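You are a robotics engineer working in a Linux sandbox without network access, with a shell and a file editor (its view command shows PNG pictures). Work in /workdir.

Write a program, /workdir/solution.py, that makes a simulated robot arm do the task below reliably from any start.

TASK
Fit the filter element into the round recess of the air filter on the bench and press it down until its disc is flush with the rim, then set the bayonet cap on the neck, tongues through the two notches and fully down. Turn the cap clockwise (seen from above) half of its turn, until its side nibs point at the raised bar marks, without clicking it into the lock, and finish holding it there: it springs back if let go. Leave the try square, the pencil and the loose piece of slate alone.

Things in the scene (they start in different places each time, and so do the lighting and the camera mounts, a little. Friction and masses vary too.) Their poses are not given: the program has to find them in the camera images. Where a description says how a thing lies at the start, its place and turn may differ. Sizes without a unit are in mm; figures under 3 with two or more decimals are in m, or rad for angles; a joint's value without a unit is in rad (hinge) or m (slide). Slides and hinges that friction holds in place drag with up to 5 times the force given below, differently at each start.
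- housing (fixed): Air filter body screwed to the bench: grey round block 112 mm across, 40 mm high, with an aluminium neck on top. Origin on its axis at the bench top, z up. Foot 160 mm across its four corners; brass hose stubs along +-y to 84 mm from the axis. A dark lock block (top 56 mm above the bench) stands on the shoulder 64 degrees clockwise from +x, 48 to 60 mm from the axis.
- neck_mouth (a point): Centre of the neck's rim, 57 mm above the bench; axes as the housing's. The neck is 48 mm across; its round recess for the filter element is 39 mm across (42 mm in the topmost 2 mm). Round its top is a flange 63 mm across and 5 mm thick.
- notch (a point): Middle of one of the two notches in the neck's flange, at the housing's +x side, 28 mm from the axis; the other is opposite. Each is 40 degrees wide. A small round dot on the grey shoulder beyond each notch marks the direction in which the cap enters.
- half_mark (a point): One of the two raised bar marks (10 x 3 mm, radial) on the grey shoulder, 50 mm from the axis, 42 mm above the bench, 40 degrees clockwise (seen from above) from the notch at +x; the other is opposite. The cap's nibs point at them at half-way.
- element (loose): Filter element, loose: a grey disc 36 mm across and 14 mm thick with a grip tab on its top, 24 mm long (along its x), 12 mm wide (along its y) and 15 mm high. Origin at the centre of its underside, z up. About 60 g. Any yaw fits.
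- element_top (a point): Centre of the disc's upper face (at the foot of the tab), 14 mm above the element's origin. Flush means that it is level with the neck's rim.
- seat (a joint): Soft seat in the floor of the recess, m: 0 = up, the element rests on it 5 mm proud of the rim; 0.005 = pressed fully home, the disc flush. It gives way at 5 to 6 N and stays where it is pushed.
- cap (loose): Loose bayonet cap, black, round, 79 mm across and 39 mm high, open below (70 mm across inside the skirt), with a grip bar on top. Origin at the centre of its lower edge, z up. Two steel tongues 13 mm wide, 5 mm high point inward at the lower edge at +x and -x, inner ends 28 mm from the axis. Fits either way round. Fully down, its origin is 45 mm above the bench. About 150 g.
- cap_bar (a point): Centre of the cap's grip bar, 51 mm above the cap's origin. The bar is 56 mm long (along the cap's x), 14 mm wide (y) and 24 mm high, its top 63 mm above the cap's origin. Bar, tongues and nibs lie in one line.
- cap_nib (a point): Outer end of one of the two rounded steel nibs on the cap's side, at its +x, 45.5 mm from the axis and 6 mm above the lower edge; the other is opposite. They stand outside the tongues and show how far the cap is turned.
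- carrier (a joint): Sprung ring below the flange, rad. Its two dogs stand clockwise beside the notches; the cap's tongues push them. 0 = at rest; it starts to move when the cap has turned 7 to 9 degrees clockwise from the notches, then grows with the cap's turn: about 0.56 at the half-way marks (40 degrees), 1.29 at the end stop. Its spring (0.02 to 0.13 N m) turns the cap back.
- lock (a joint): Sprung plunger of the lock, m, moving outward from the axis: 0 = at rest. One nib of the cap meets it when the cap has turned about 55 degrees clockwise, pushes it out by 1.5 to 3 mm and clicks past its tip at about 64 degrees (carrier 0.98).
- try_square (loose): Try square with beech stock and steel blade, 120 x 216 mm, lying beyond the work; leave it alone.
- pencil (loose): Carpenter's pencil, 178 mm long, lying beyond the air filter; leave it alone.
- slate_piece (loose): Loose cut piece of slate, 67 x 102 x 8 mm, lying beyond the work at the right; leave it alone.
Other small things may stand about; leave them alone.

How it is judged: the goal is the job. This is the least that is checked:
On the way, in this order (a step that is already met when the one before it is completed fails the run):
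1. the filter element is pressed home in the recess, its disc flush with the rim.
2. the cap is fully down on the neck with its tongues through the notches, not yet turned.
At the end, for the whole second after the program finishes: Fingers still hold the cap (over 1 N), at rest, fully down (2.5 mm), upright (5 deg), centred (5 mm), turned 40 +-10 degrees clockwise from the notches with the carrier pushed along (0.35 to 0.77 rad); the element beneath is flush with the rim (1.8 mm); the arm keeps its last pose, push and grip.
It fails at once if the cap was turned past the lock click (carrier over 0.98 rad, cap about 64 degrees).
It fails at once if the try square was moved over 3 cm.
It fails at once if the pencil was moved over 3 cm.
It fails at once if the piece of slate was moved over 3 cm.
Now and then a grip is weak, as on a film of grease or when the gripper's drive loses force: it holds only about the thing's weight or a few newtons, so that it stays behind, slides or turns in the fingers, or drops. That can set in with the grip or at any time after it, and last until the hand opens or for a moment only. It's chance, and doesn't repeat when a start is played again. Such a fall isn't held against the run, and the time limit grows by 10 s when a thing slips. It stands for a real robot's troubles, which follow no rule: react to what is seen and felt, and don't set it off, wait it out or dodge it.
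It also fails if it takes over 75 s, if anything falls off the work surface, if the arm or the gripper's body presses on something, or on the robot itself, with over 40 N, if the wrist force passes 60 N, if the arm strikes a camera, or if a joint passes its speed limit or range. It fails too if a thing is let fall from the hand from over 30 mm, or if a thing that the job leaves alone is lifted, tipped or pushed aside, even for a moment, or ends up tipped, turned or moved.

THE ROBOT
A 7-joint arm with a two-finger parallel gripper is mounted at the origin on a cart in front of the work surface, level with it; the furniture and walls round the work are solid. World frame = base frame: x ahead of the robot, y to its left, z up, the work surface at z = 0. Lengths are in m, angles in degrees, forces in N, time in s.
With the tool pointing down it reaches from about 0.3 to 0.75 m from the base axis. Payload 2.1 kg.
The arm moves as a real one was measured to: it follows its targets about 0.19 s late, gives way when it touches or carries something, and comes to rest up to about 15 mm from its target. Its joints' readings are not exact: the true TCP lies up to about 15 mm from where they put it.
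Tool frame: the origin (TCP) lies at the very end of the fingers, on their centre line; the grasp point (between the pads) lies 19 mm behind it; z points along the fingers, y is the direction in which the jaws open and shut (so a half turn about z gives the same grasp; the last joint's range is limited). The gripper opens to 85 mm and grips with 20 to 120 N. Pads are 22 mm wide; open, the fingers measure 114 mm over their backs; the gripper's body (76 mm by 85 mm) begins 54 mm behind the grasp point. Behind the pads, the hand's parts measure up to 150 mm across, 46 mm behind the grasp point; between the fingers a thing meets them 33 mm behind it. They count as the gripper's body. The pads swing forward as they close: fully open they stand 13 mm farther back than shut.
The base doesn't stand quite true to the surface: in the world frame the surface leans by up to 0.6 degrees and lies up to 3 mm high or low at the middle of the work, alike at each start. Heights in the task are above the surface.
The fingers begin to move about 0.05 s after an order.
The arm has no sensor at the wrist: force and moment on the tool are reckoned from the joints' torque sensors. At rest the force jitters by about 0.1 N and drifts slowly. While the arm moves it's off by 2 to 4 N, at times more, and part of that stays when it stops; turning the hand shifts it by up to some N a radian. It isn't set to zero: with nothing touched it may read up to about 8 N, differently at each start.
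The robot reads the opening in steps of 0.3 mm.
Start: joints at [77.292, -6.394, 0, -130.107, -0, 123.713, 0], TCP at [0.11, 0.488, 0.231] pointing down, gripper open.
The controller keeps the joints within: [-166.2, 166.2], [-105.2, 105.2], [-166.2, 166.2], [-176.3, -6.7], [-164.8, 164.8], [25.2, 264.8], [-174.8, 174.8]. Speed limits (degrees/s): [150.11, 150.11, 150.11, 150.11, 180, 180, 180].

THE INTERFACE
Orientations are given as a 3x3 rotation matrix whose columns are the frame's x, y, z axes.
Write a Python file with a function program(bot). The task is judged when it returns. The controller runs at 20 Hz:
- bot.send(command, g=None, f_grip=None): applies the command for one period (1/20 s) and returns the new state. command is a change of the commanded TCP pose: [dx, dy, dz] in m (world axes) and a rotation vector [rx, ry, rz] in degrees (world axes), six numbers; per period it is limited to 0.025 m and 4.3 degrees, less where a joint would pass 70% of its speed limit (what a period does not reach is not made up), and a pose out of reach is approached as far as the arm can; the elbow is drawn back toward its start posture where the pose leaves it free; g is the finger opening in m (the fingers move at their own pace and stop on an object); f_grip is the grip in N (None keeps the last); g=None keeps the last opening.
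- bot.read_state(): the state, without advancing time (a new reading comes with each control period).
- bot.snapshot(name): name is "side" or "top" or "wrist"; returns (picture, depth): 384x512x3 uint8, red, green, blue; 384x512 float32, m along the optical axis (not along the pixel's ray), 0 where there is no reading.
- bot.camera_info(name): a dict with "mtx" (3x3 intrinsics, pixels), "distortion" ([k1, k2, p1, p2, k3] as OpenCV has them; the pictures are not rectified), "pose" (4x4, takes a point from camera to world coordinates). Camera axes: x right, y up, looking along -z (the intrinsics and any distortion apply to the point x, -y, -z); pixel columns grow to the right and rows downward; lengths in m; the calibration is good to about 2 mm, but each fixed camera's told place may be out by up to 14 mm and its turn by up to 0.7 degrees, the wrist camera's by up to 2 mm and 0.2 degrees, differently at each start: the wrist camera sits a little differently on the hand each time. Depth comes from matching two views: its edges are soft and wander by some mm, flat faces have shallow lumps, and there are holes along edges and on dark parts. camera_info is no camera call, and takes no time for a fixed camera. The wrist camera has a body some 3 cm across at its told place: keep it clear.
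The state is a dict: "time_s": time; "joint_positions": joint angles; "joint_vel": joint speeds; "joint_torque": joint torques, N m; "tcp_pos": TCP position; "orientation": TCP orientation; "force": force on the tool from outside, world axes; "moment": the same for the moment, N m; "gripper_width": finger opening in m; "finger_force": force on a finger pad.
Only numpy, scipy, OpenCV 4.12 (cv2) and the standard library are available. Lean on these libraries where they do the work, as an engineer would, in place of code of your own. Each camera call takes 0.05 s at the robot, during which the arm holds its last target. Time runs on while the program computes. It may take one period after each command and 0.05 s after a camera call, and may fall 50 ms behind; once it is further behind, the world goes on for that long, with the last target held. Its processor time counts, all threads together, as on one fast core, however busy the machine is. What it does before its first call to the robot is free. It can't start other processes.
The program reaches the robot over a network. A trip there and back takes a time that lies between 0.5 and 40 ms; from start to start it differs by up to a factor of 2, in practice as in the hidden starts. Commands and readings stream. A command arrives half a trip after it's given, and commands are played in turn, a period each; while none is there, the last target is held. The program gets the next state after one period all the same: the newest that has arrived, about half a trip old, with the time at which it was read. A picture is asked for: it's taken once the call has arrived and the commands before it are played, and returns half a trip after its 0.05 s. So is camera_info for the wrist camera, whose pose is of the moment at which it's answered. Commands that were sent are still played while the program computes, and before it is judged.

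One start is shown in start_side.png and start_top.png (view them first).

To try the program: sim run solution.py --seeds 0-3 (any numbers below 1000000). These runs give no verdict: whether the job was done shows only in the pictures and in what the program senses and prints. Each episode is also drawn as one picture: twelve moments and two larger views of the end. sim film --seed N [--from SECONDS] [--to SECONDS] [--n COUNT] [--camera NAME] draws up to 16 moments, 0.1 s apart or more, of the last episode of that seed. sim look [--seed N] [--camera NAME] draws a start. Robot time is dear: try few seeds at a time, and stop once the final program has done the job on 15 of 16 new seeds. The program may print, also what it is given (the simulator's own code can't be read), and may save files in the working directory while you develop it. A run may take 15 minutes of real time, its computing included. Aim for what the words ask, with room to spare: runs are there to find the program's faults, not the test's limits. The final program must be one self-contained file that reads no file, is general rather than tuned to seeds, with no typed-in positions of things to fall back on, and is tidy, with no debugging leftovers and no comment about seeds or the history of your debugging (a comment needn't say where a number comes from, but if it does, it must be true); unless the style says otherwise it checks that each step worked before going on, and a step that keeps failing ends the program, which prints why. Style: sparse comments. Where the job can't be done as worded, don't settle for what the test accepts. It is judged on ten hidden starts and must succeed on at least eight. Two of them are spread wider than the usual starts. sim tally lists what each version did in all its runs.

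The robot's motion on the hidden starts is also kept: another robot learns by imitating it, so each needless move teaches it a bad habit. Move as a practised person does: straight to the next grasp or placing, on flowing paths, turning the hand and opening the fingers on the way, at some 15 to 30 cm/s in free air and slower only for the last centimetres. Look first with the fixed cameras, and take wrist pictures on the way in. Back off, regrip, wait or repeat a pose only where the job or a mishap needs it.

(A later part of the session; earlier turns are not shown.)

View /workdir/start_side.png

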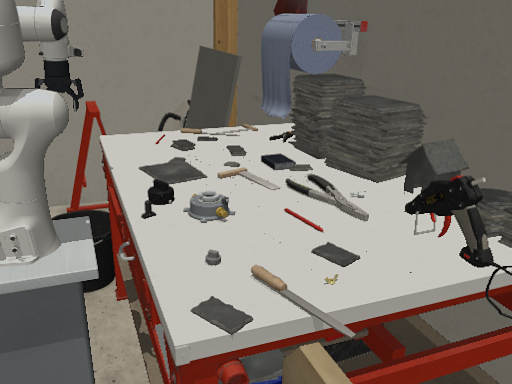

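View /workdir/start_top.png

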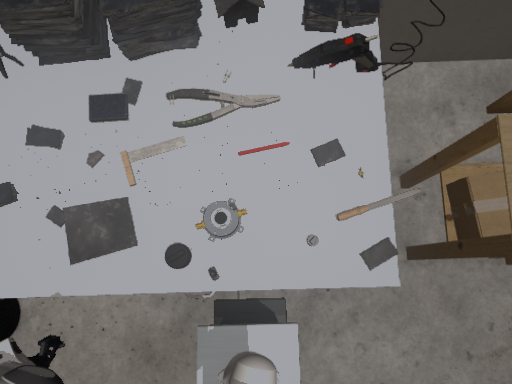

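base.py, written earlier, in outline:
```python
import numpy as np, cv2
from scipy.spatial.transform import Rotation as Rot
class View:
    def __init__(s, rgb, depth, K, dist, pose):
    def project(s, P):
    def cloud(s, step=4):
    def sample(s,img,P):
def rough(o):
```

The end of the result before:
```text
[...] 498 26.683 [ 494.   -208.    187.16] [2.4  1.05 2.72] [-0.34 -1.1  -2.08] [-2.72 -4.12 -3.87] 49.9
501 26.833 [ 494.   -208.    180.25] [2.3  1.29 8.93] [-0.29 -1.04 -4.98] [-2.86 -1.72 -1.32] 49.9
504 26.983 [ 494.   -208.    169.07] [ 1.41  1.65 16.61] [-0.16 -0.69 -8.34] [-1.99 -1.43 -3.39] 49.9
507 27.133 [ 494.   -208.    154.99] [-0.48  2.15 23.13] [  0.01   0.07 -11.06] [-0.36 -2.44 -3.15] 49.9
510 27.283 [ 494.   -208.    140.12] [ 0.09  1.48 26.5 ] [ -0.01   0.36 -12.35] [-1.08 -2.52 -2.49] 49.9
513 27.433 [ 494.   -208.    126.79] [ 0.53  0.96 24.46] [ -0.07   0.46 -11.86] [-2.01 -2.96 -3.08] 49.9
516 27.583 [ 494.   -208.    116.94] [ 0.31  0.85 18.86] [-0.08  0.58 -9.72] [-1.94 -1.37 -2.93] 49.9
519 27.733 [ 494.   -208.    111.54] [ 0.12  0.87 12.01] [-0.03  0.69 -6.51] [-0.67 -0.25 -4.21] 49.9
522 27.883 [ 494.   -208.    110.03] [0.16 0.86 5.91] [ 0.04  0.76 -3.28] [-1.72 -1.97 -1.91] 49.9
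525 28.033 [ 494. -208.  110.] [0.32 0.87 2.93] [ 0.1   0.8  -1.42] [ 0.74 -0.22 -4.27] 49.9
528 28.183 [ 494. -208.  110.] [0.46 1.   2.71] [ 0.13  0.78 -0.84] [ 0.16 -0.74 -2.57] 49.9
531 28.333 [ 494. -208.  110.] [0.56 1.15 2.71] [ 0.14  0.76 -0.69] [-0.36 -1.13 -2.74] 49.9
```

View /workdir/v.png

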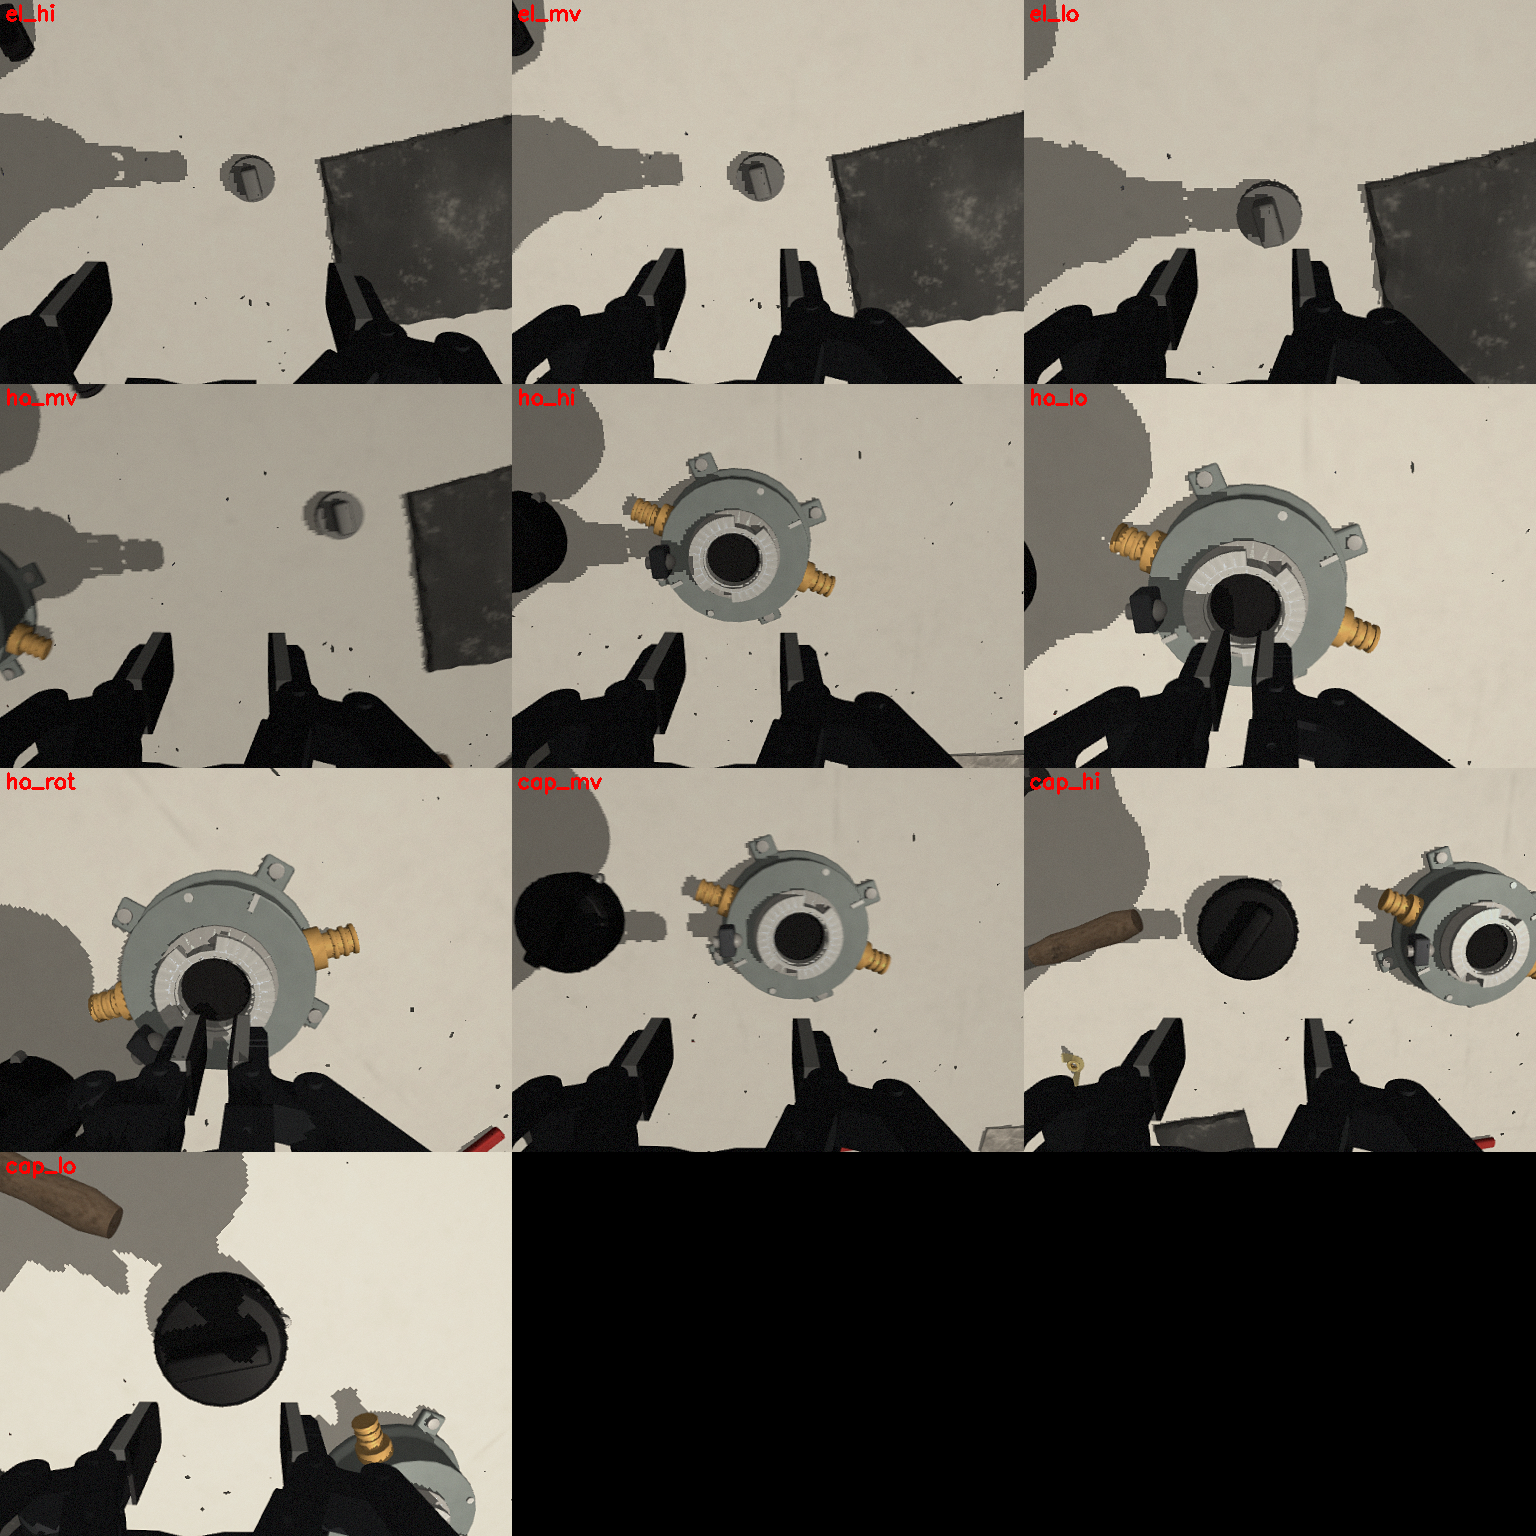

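```bash
cd /workdir; cat > an2.py <<'E'
import pickle,cv2,numpy as np
from base import *
o=pickle.load(open('d/s5060.pkl','rb'))
rows=[]
for tag,(im,d),ci,a,b,c,n in o['pics']:
    if tag not in('el_hi','el_lo','ho_hi','ho_lo','cap_hi','cap_lo'):continue
    K=ci['mtx'];v,u=np.mgrid[0:384,0:512]
    xy=cv2.undistortPoints(np.stack([u,v],-1).reshape(-1,1,2).astype('f4'),K,ci['distortion']).reshape(384,512,2)
    V=View(im,d,K,ci['distortion'],ci['pose'])
    P=np.dstack([xy*d[...,None],d])@V.R.T+V.t
    z0=np.median(P[...,2][d>0]);Q=P[(abs(P[...,2]-z0)<.008)&(d>0)];co=np.linalg.lstsq(np.c_[Q[:,:2]-Q[:,:2].mean(0),np.ones(len(Q))],Q[:,2],rcond=None)
    print(tag,z0,np.degrees(co[0][:2]),np.sqrt(co[1]/len(Q)))
    h=cv2.applyColorMap(np.clip((P[...,2]-z0+.005)/(.04 if tag[0]=='e' else .075)*255,0,255).astype('u1'),cv2.COLORMAP_JET);h[d==0]=0
    g=((im[...,::-1]/255.)**.55*255).astype('u1')
    s={'el_hi':(130,200,100),'el_lo':(165,195,100),'ho_hi':(70,120,200),'ho_lo':(80,110,240),'cap_hi':(90,155,140),'cap_lo':(100,135,170)}[tag]
    rows.append(np.hstack([cv2.resize(x[s[0]:s[0]+s[2],s[1]:s[1]+s[2]],(420,420),interpolation=cv2.INTER_CUBIC) for x in(g,h)]))
cv2.imwrite('v.png',np.vstack([np.hstack(rows[i:i+2]) for i in (0,2,4)]))
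E
python3 an2.py
```

View /workdir/v.png

```text
el_hi 0.0015780693493045173 [1.53476552 0.23867654] [0.00264791]
el_lo 0.0003010244453841848 [1.51696665e+00 3.91088692e-04] [0.0013683]
ho_hi 0.003783552054320072 [ 1.16479794 -1.21354489] [0.00128444]
ho_lo 0.0030314327718077017 [ 1.15134611 -1.11385279] [0.00130338]
cap_hi 0.007114707450826652 [ 0.75490962 -1.49754793] [0.00157206]
cap_lo 0.005991549238104965 [ 0.84597268 -1.42427076] [0.00132285]
```

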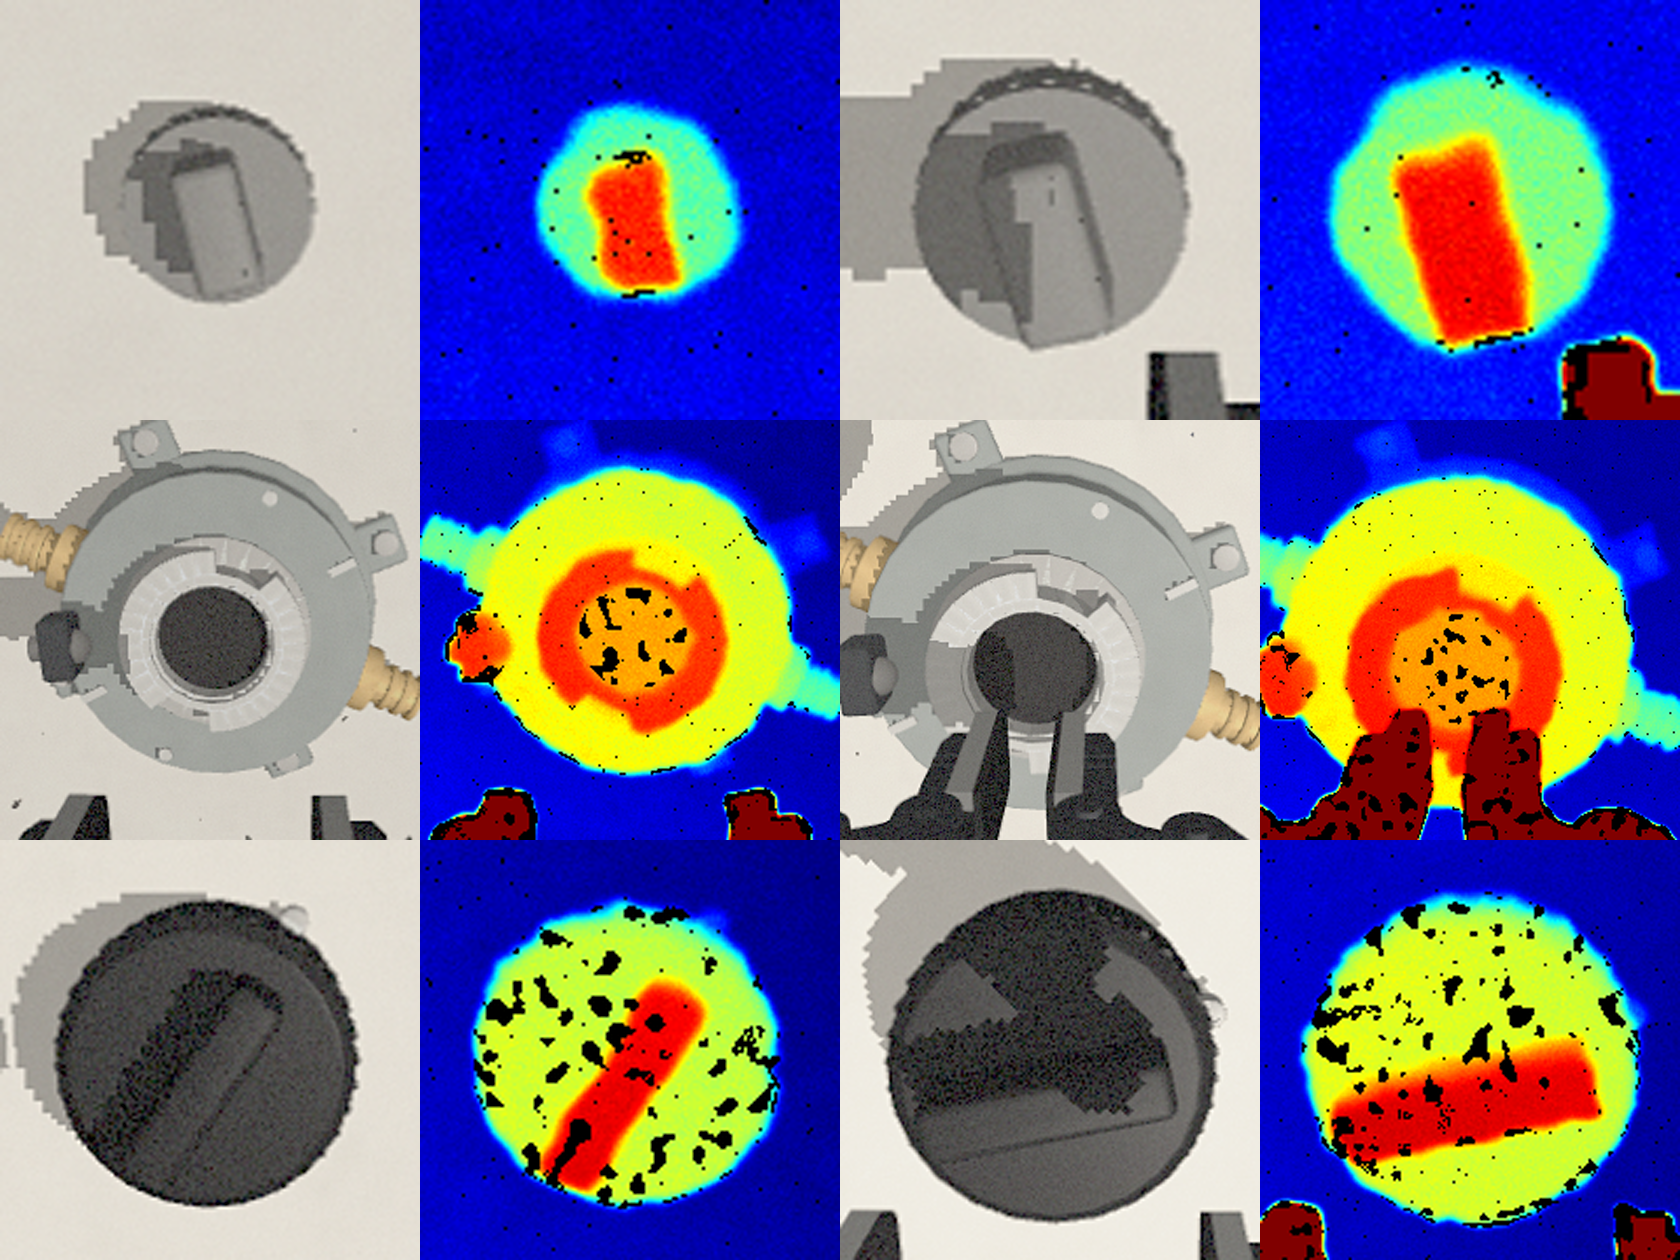

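```bash
cd /workdir; cat > an3.py <<'E'
import pickle,cv2,numpy as np
from base import *
np.set_printoptions(precision=2,suppress=True,linewidth=200)
o=pickle.load(open('d/s5060.pkl','rb'))
def T(s):
    t=np.eye(4);t[:3,:3]=s['orientation'];t[:3,3]=s['tcp_pos'];return t
HE=np.linalg.inv(T(o['s0']))@o['wi']['pose']
out=[]
for tag,(im,d),ci,a,b,c,n in o['pics']:
    if tag not in('ho_hi','ho_lo','a','b','ho_rot','cap_mv','cap_hi'):continue
    K=ci['mtx'];v,u=np.mgrid[0:384,0:512]
    xy=cv2.undistortPoints(np.stack([u,v],-1).reshape(-1,1,2).astype('f4'),K,ci['distortion']).reshape(384,512,2)
    V=View(im,d,K,ci['distortion'],T(b)@HE)
    P=np.dstack([xy*d[...,None],d])@V.R.T+V.t
    Q=P[::4,::4][(d>0)[::4,::4]];co=np.array([0,0,np.median(Q[:,2][Q[:,2]<.025])]);A=np.c_[Q[:,:2]-[.5,0],np.ones(len(Q))]
    for th in(.01,.005,.003,.002):
        k=abs(A@co-Q[:,2])<th;co=np.linalg.lstsq(A[k],Q[k,2],rcond=None)[0]
    nrm=np.r_[-co[:2],1];nrm/=np.linalg.norm(nrm);L=Rot.align_vectors([nrm],[[0,0,1]])[0].as_matrix();O=np.array([.5,0,co[2]])
    V.R=L.T@V.R;V.t=L.T@(V.t-O);H=((P-O)@nrm).astype('f4');H[d==0]=np.nan
    x,y=np.mgrid[-.1:.1:.001,-.12:.1:.001]
    m=V.sample(H,np.stack([x,y,0*x+.04],-1));m=np.where(np.isnan(m)|(m>.07),0,np.where(m>.03,1,-1)).astype('f4')
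    r=np.hypot(*np.mgrid[-64:65,-64:65]);k=((r<56)&(r>48))*1.-((r>=56)&(r<63));s=cv2.filter2D(m,-1,k.astype('f4'));i=np.unravel_index(s.argmax(),s.shape);c0=np.array([x[i],y[i]])
    an=np.radians(np.arange(0,360,2));U=np.c_[np.cos(an),np.sin(an)]
    def prof(img,c,rs,z):
        p=c+U[:,None]*rs[:,None];return V.sample(img,np.dstack([p,np.full(p.shape[:2],z)]))
    from scipy.optimize import least_squares
    def fit(c,e,ok):
        p=(c+U*e[:,None])[ok];f=least_squares(lambda q:np.hypot(*(p-q[:2]).T)-q[2],[*c,np.median(e[ok])],loss='cauchy',f_scale=.0007);return f.x,np.median(abs(f.fun)),ok.sum()
    res=[]
    for R,z,lev in((.056,.04,.032),(.0315,.057,.053)):
        rs=R+np.arange(-.005,.005,.00025);h=prof(H,c0,rs,z);ins=h>lev
        ok=ins[:,0]&~ins[:,-1]&~np.isnan(h).any(1)&(np.nanmax(h,1)<z+.004);e=rs[0]+(ins.sum(1)-.5)*.00025
        res.append(fit(c0,e,ok))
    g=np.log(im.astype('f4').mean(-1)+10);rs=np.arange(.012,.023,.00025);h=prof(g,c0,rs,.048);dg=np.diff(h,axis=1);e=rs[dg.argmax(1)]+.000125
    hh=prof(H,c0,np.array([.023]),.048)[:,0];res.append(fit(c0,e,(dg.max(1)>.1)&(hh<.06)))
    hs=[np.nanmedian(prof(H,res[0][0][:2],np.array([r]),z))*1e3 for r,z in((.045,.04),(.026,.057),(.008,.048))]
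    print(tag,'%.1f'%(co[2]*1e3),np.degrees(co[:2]),*['%s %.2f %d'%(a*1e3,b*1e3,c) for a,b,c in res],np.array(hs),b['tcp_pos']*1e3-a['tcp_pos']*1e3)
    if tag in('ho_hi','ho_rot'):
        x,y=np.mgrid[-.07:.07:.00025,-.07:.07:.00025];c=res[0][0]
        out.append(np.hstack([V.sample(im,np.stack([c[0]-x,c[1]-y,0*x+z],-1))[...,::-1] for z in(.04,.048,.057)]))
cv2.imwrite('v.png',np.vstack(out))
E
python3 an3.py 2>/dev/null
```

View /workdir/v.png

```text
ho_hi 2.0 [ 1.16 -1.22] [  7.63 -29.88  55.81] 0.37 79 [  7.47 -29.96  31.79] 0.29 121 [  8.41 -30.42  18.77] 0.22 172 [41.35 58.31 49.63] [-0.03 -0.19 -0.08]
ho_lo 2.1 [ 1.16 -1.1 ] [  6.2  -27.76  56.01] 0.32 67 [  6.77 -27.75  31.97] 0.28 95 [  7.94 -28.29  18.74] 0.27 146 [41.55 58.63 49.66] [ 0.01  0.1  -0.04]
a 2.1 [ 1.18 -1.13] [  6.58 -28.16  55.97] 0.26 53 [  6.82 -28.07  31.99] 0.24 96 [  7.69 -28.45  18.82] 0.25 173 [41.54 58.55 49.35] [ 0.05  0.05 -0.02]
b 2.1 [ 1.17 -1.13] [  6.54 -27.88  55.92] 0.24 56 [  6.81 -28.09  32.  ] 0.27 98 [  7.71 -28.49  18.76] 0.27 171 [41.67 58.63 49.39] [-0.    0.03 -0.01]
a 2.2 [ 1.18 -1.12] [  6.52 -27.37  55.92] 0.26 55 [  6.8  -27.69  32.01] 0.22 92 [  7.92 -28.41  18.68] 0.35 163 [41.67 58.52 49.51] [-0.    0.04 -0.  ]
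b 2.1 [ 1.17 -1.15] [  6.52 -28.03  55.94] 0.22 56 [  6.9  -28.02  32.08] 0.20 101 [  7.76 -28.64  18.75] 0.26 167 [41.61 58.66 49.38] [-0.   -0.02 -0.  ]
a 2.1 [ 1.16 -1.15] [  6.76 -28.1   56.02] 0.28 58 [  6.67 -28.23  31.95] 0.26 110 [  7.72 -28.66  18.77] 0.22 173 [41.48 58.52 49.4 ] [0.   0.01 0.  ]
b 2.1 [ 1.17 -1.15] [  6.69 -28.03  56.14] 0.33 62 [  7.13 -27.96  31.9 ] 0.22 96 [  7.83 -28.56  18.74] 0.27 166 [41.65 58.61 49.42] [-0.  0. -0.]
ho_rot 2.1 [ 1.23 -1.16] [  5.79 -29.01  55.79] 0.31 78 [  5.78 -29.77  31.82] 0.24 92 [  6.65 -31.19  18.75] 0.31 144 [41.63 58.72 49.58] [ 0. -0.  0.]
cap_mv 1.1 [ 1.1  -1.39] [  5.29 -42.63  55.57] 0.29 71 [  5.4  -41.93  31.43] 0.43 128 [  6.2  -42.74  18.49] 0.25 179 [41.54 58.35 49.47] [ -2.28 -16.52   0.06]
cap_hi -1.3 [ 0.8  -1.63] [  2.83 -36.16  55.46] 0.82 101 [  3.83 -33.03  32.02] 0.44 105 [  5.85 -29.96  18.14] 0.50 125 [41.79 57.93 49.71] [ 0.   -0.01  0.01]
```

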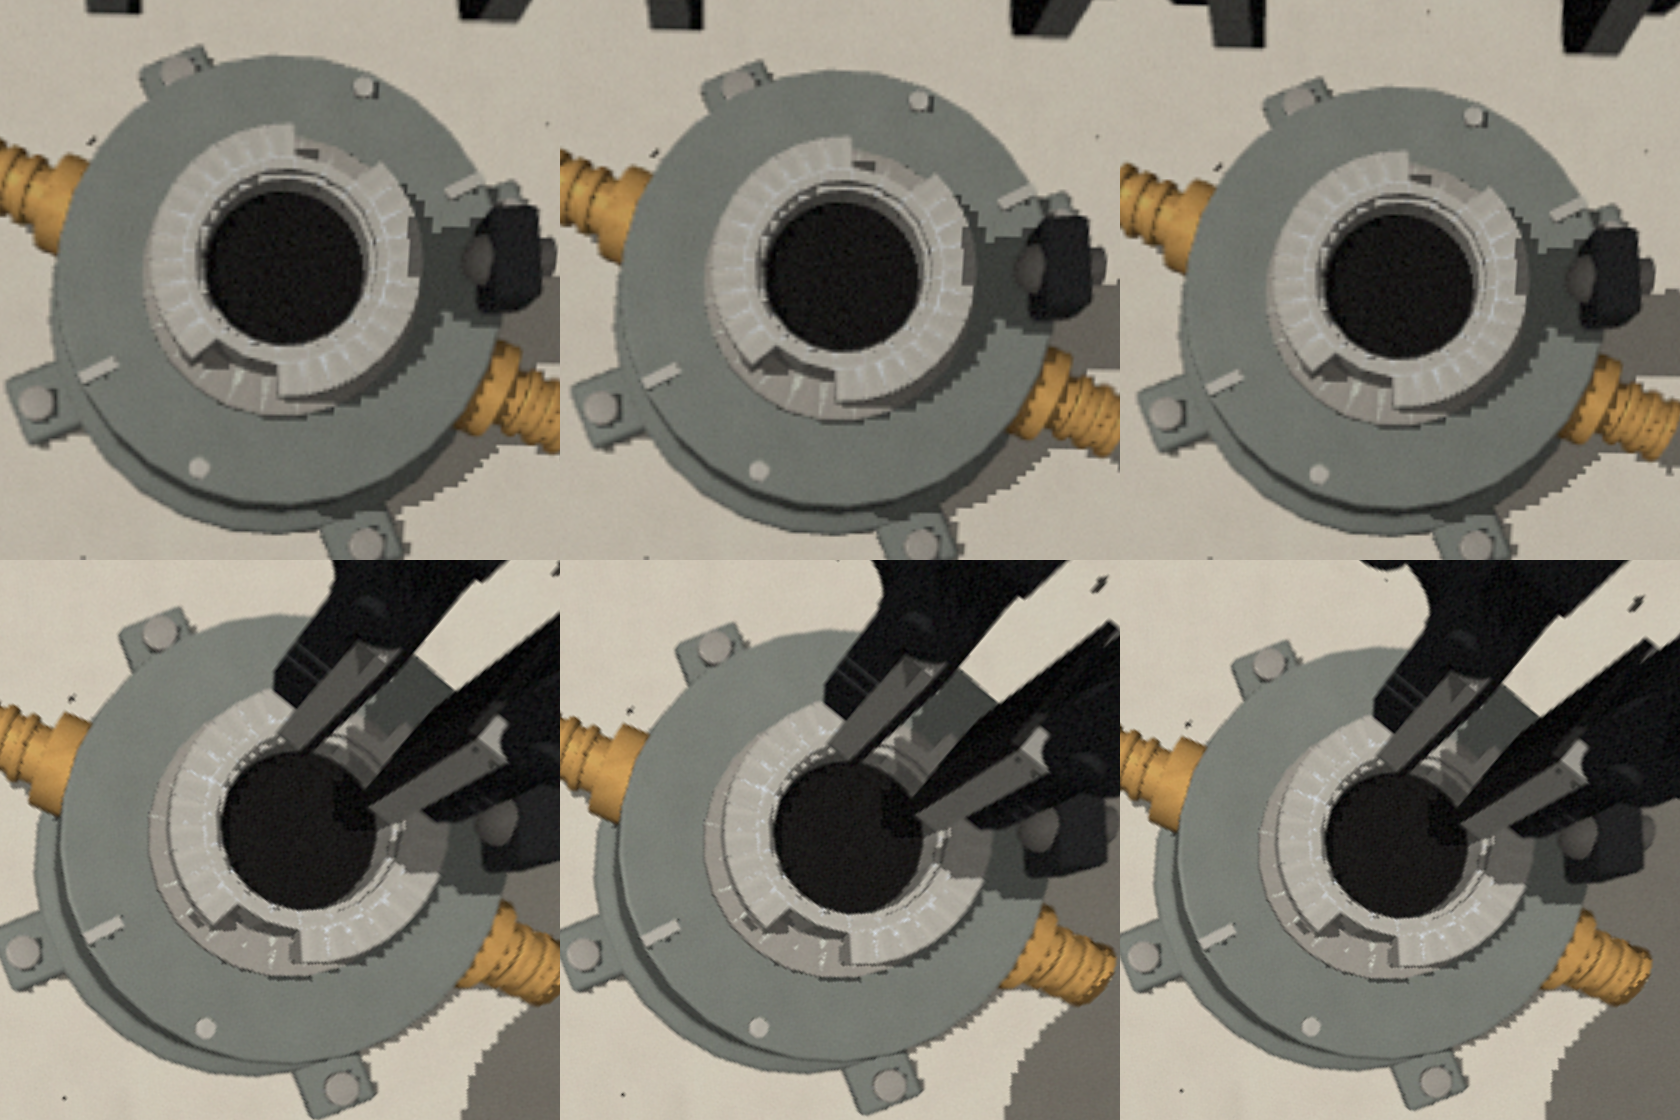

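```bash
cd /workdir; cat > an4.py <<'E'
import pickle,numpy as np
from scipy.spatial.transform import Rotation as Rot
from scipy.optimize import least_squares
np.set_printoptions(precision=3,suppress=True,linewidth=200)
o=pickle.load(open('d/s5060.pkl','rb'));log=o['log']
DH=[(0,.333,0),(0,0,-90),(0,.316,90),(.0825,0,90),(-.0825,.384,-90),(0,0,90),(.088,0,90)]
def jac(q,p):
    R=np.eye(3);t=np.zeros(3);J=[]
    for (a,d,al),th in zip(DH,q):
        t=t+R[:,0]*a;R=R@Rot.from_euler('XZ',[al,th],degrees=True).as_matrix();t=t+R[:,2]*d
        J.append(np.r_[np.cross(R[:,2],p-t),R[:,2]])
    return np.array(J).T,R,t
S=[l[0] for l in log]
J,R,t=jac(S[100]['joint_positions'],S[100]['tcp_pos']);print(R.T@(S[100]['tcp_pos']-t))
T=np.array([s['time_s'] for s in S]);qd=np.radians([s['joint_vel'] for s in S])
Js=np.array([jac(s['joint_positions'],s['tcp_pos'])[0] for s in S])
Jf=np.array([jac(s['joint_positions'],s['tcp_pos']-.17*s['orientation'][:,2])[0] for s in S])
E=np.array([np.r_[p-s['tcp_pos'],Rot.from_matrix(R@s['orientation'].T).as_rotvec()] for s,p,R in log])
V=np.einsum('nij,nj->ni',Js,qd);A=np.gradient(V,T,axis=0)
W=np.array([1,1,1,.2,.2,.2])*1e3
def sg(v0):
    # play-like friction state
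    q=np.radians([s['joint_positions'] for s in S]);z=np.zeros(7);Z=[]
    for dq in np.diff(q,axis=0,prepend=q[:1]): z=np.clip(z+dq/v0,-1,1);Z.append(z)
    return np.array(Z)
for name,Z in [('play%g'%v,sg(v)) for v in(.0002,.001,.003)]+[('tanh%g'%v,np.tanh(qd/v)) for v in(.002,.01)]:
  for mode in('diag','hyb'):
    def f(p):
        if mode=='diag':dq=Z*p[:7]*.01
        else:
            K=np.diag([40,30,50,25,35,25,10.])+np.einsum('nij,i,nik->njk',Jf,np.array([p[13]*400]*3+[15.]*3),Jf);dq=np.linalg.solve(K,(Z*p[:7])[...,None])[...,0]
        return ((E-np.einsum('nij,nj->ni',Js,dq)-V*np.r_[p[7:10],p[10],p[10],p[11]]-A*p[12])*W).ravel()
    r=least_squares(f,[.5]*7+[.2]*5+[.01,1],loss='soft_l1');print(name,mode,r.x,np.median(abs(r.fun.reshape(-1,6)),0),r.cost)
for i in range(190,400,6):print(i,S[i]['joint_positions'],E[i]*W)
E
python3 an4.py
```

```text
[-0.   -0.    0.28]
play0.0002 diag [-0.125  0.036 -0.103  0.201  0.298  0.734  0.538  0.202  0.207  0.224 -0.034  0.225  0.02   1.   ] [2.858 1.123 2.531 0.844 1.165 1.036] 4491.511301322733
play0.0002 hyb [-0.068  0.419 -0.201  1.049  0.21   0.381  0.172  0.199  0.2    0.211 -0.012  0.222  0.02   1.809] [2.245 1.114 2.485 0.817 0.845 1.036] 4050.5387610982407
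play0.001 diag [-0.159 -0.032 -0.133  0.175  0.179  0.685  0.561  0.205  0.209  0.228 -0.02   0.226  0.02   1.   ] [2.827 1.088 2.635 0.727 1.14  1.187] 4523.344509284392
play0.001 hyb [-0.209  0.304 -0.331  1.037  0.159  0.371  0.173  0.202  0.202  0.214 -0.005  0.223  0.02   1.836] [2.185 1.144 2.309 0.691 0.836 1.119] 4122.091614319
play0.003 diag [-0.109 -0.07  -0.103  0.161  0.188  0.655  0.796  0.203  0.207  0.23  -0.015  0.222  0.019  1.   ] [2.726 1.104 2.757 0.733 1.117 1.041] 4454.165071335775
play0.003 hyb [-0.185  0.215 -0.236  1.037  0.107  0.369  0.218  0.202  0.202  0.215 -0.009  0.221  0.02   1.833] [2.202 1.207 2.251 0.708 0.773 0.946] 4089.9265380587244
tanh0.002 diag [ 0.052  0.56   0.093  0.449  0.973  1.445  1.361  0.186  0.197  0.198 -0.025  0.213  0.019  1.   ] [2.398 1.221 2.1   0.699 1.335 0.898] 4115.847929685497
tanh0.002 hyb [0.176 0.795 0.319 0.533 0.618 0.732 0.399 0.183 0.187 0.172 0.016 0.212 0.021 0.487] [2.267 1.123 1.607 0.727 1.239 1.049] 3622.9110963759595
tanh0.01 diag [ 0.079  0.804  0.158  0.656  1.479  1.922  1.564  0.179  0.195  0.184 -0.038  0.209  0.019  1.   ] [2.261 1.127 2.028 0.678 1.348 0.959] 4049.166507834066
tanh0.01 hyb [0.278 0.884 0.498 0.571 0.911 0.83  0.463 0.177 0.18  0.159 0.007 0.209 0.021 0.395] [2.317 0.975 1.396 0.652 1.297 1.097] 3554.42420937348
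190 [   6.688    7.422   -8.845 -135.079    0.503  141.559   -2.271] [ 0.892  2.085 -0.257  2.777 -3.076  0.761]
196 [   6.09     7.422   -8.248 -135.079    0.503  141.574   -2.271] [ 1.893  1.824 -0.176  2.511 -3.055  0.778]
202 [   5.311    7.422   -7.468 -135.075    0.503  141.626   -2.271] [ 5.124  1.477 -0.149  2.169 -2.896  0.794]
208 [   4.59     7.422   -6.738 -134.792    0.503  141.626   -2.271] [ 6.858  1.146 -1.942  1.876 -1.938  0.775]
214 [   3.944    7.679   -6.086 -134.252    0.503  141.626   -2.271] [ 5.602  0.997 -3.234  1.711 -0.97   0.746]
220 [   3.376    8.064   -5.515 -133.827    0.503  141.626   -2.271] [ 3.65   0.911 -2.611  1.578 -0.846  0.735]
226 [   2.789    8.136   -4.937 -133.75     0.503  141.626   -2.271] [ 3.147  0.749 -2.421  1.318 -0.845  0.782]
232 [   2.422    8.135   -4.568 -133.75     0.503  141.626   -2.271] [ 1.298  0.562 -2.386  1.136 -0.851  0.79 ]
238 [   2.024    8.135   -4.186 -133.75     0.503  141.626   -2.27 ] [-2.726  0.516 -2.345  0.946 -0.861  0.859]
244 [   1.665    8.135   -3.849 -133.812    0.503  141.626   -2.271] [-6.18   0.533 -1.894  0.773 -1.082  0.946]
250 [   1.345    8.135   -3.544 -134.118    0.503  141.626   -2.271] [-5.176  0.437  0.197  0.584 -2.154  1.018]
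256 [   1.058    8.135   -3.263 -134.221    0.503  141.627   -2.271] [-4.319  0.321  0.904  0.433 -2.513  1.05 ]
262 [   0.785    8.135   -2.992 -134.221    0.503  141.627   -2.271] [-4.313  0.634  0.926  0.299 -2.517  1.066]
268 [   0.624    8.136   -2.735 -134.221    0.503  141.626   -2.271] [-4.338  2.36   0.948  0.174 -2.521  0.737]
274 [   0.606    8.135   -2.371 -134.225    0.503  141.626   -2.271] [-4.409  3.449  0.989  0.001 -2.534 -0.456]
280 [   0.606    8.136   -1.96  -134.235    0.503  141.626   -2.27 ] [-4.411  3.059  1.079 -0.195 -2.572 -1.877]
286 [   0.605    8.135   -1.696 -134.239    0.503  141.626   -2.227] [-4.418  1.622  1.117 -0.318 -2.589 -2.636]
292 [   0.605    8.136   -1.627 -134.24     0.503  141.626   -2.175] [-4.419  0.971  1.13  -0.349 -2.593 -2.693]
298 [   0.602    8.135   -1.619 -134.24     0.503  141.626   -2.17 ] [-4.421 -0.108  1.126 -0.353 -2.592 -2.693]
304 [   0.434    8.136   -1.616 -134.24     0.503  141.626   -2.17 ] [-4.393 -2.116  1.127 -0.357 -2.592 -2.118]
310 [   0.04     8.135   -1.617 -134.24     0.503  141.626   -2.171] [-4.311 -2.948  1.125 -0.367 -2.59  -0.741]
316 [  -0.36     8.135   -1.616 -134.24     0.503  141.626   -2.17 ] [-4.203 -2.104  1.124 -0.376 -2.588  0.652]
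322 [  -0.559    8.136   -1.617 -134.24     0.503  141.626   -2.17 ] [-4.134 -0.755  1.128 -0.381 -2.59   1.351]
328 [  -0.584    8.135   -1.617 -134.24     0.503  141.627   -2.17 ] [-4.128 -0.526  1.229 -0.381 -2.588  1.439]
334 [  -0.626    8.135   -1.582 -134.24     0.503  141.627   -2.17 ] [-4.127 -0.476  3.083 -0.397 -2.587  1.464]
340 [  -0.699    8.05    -1.508 -134.24     0.503  141.626   -2.17 ] [-4.476 -0.525  6.366 -0.432 -2.289  1.462]
346 [  -0.766    7.604   -1.438 -134.24     0.503  141.626   -2.17 ] [-6.281 -0.561  6.426 -0.451 -0.73   1.452]
352 [  -0.826    7.207   -1.375 -134.24     0.503  141.626   -2.17 ] [-7.855 -0.589  4.731 -0.466  0.653  1.443]
358 [  -0.882    7.083   -1.318 -134.24     0.503  141.626   -2.171] [-8.337 -0.609  3.727 -0.485  1.084  1.443]
364 [  -0.937    7.083   -1.266 -134.24     0.503  141.626   -2.171] [-8.343 -0.616  3.295 -0.508  1.087  1.45 ]
370 [  -0.979    7.083   -1.224 -134.244    0.503  141.626   -2.171] [-8.303 -0.632  0.613 -0.526  1.072  1.452]
376 [  -1.022    7.082   -1.185 -134.431    0.503  141.626   -2.171] [-6.581 -0.675 -2.452 -0.566  0.423  1.471]
382 [  -1.06     7.083   -1.15  -134.713    0.503  141.626   -2.17 ] [-3.973 -0.759 -4.005 -0.615 -0.561  1.486]
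388 [  -1.094    7.083   -1.118 -134.888    0.503  141.626   -2.171] [-2.344 -0.815 -3.849 -0.65  -1.173  1.495]
394 [  -1.131    7.088   -1.081 -134.916    0.503  141.626   -2.171] [-2.07  -0.834 -3.621 -0.669 -1.286  1.449]
```

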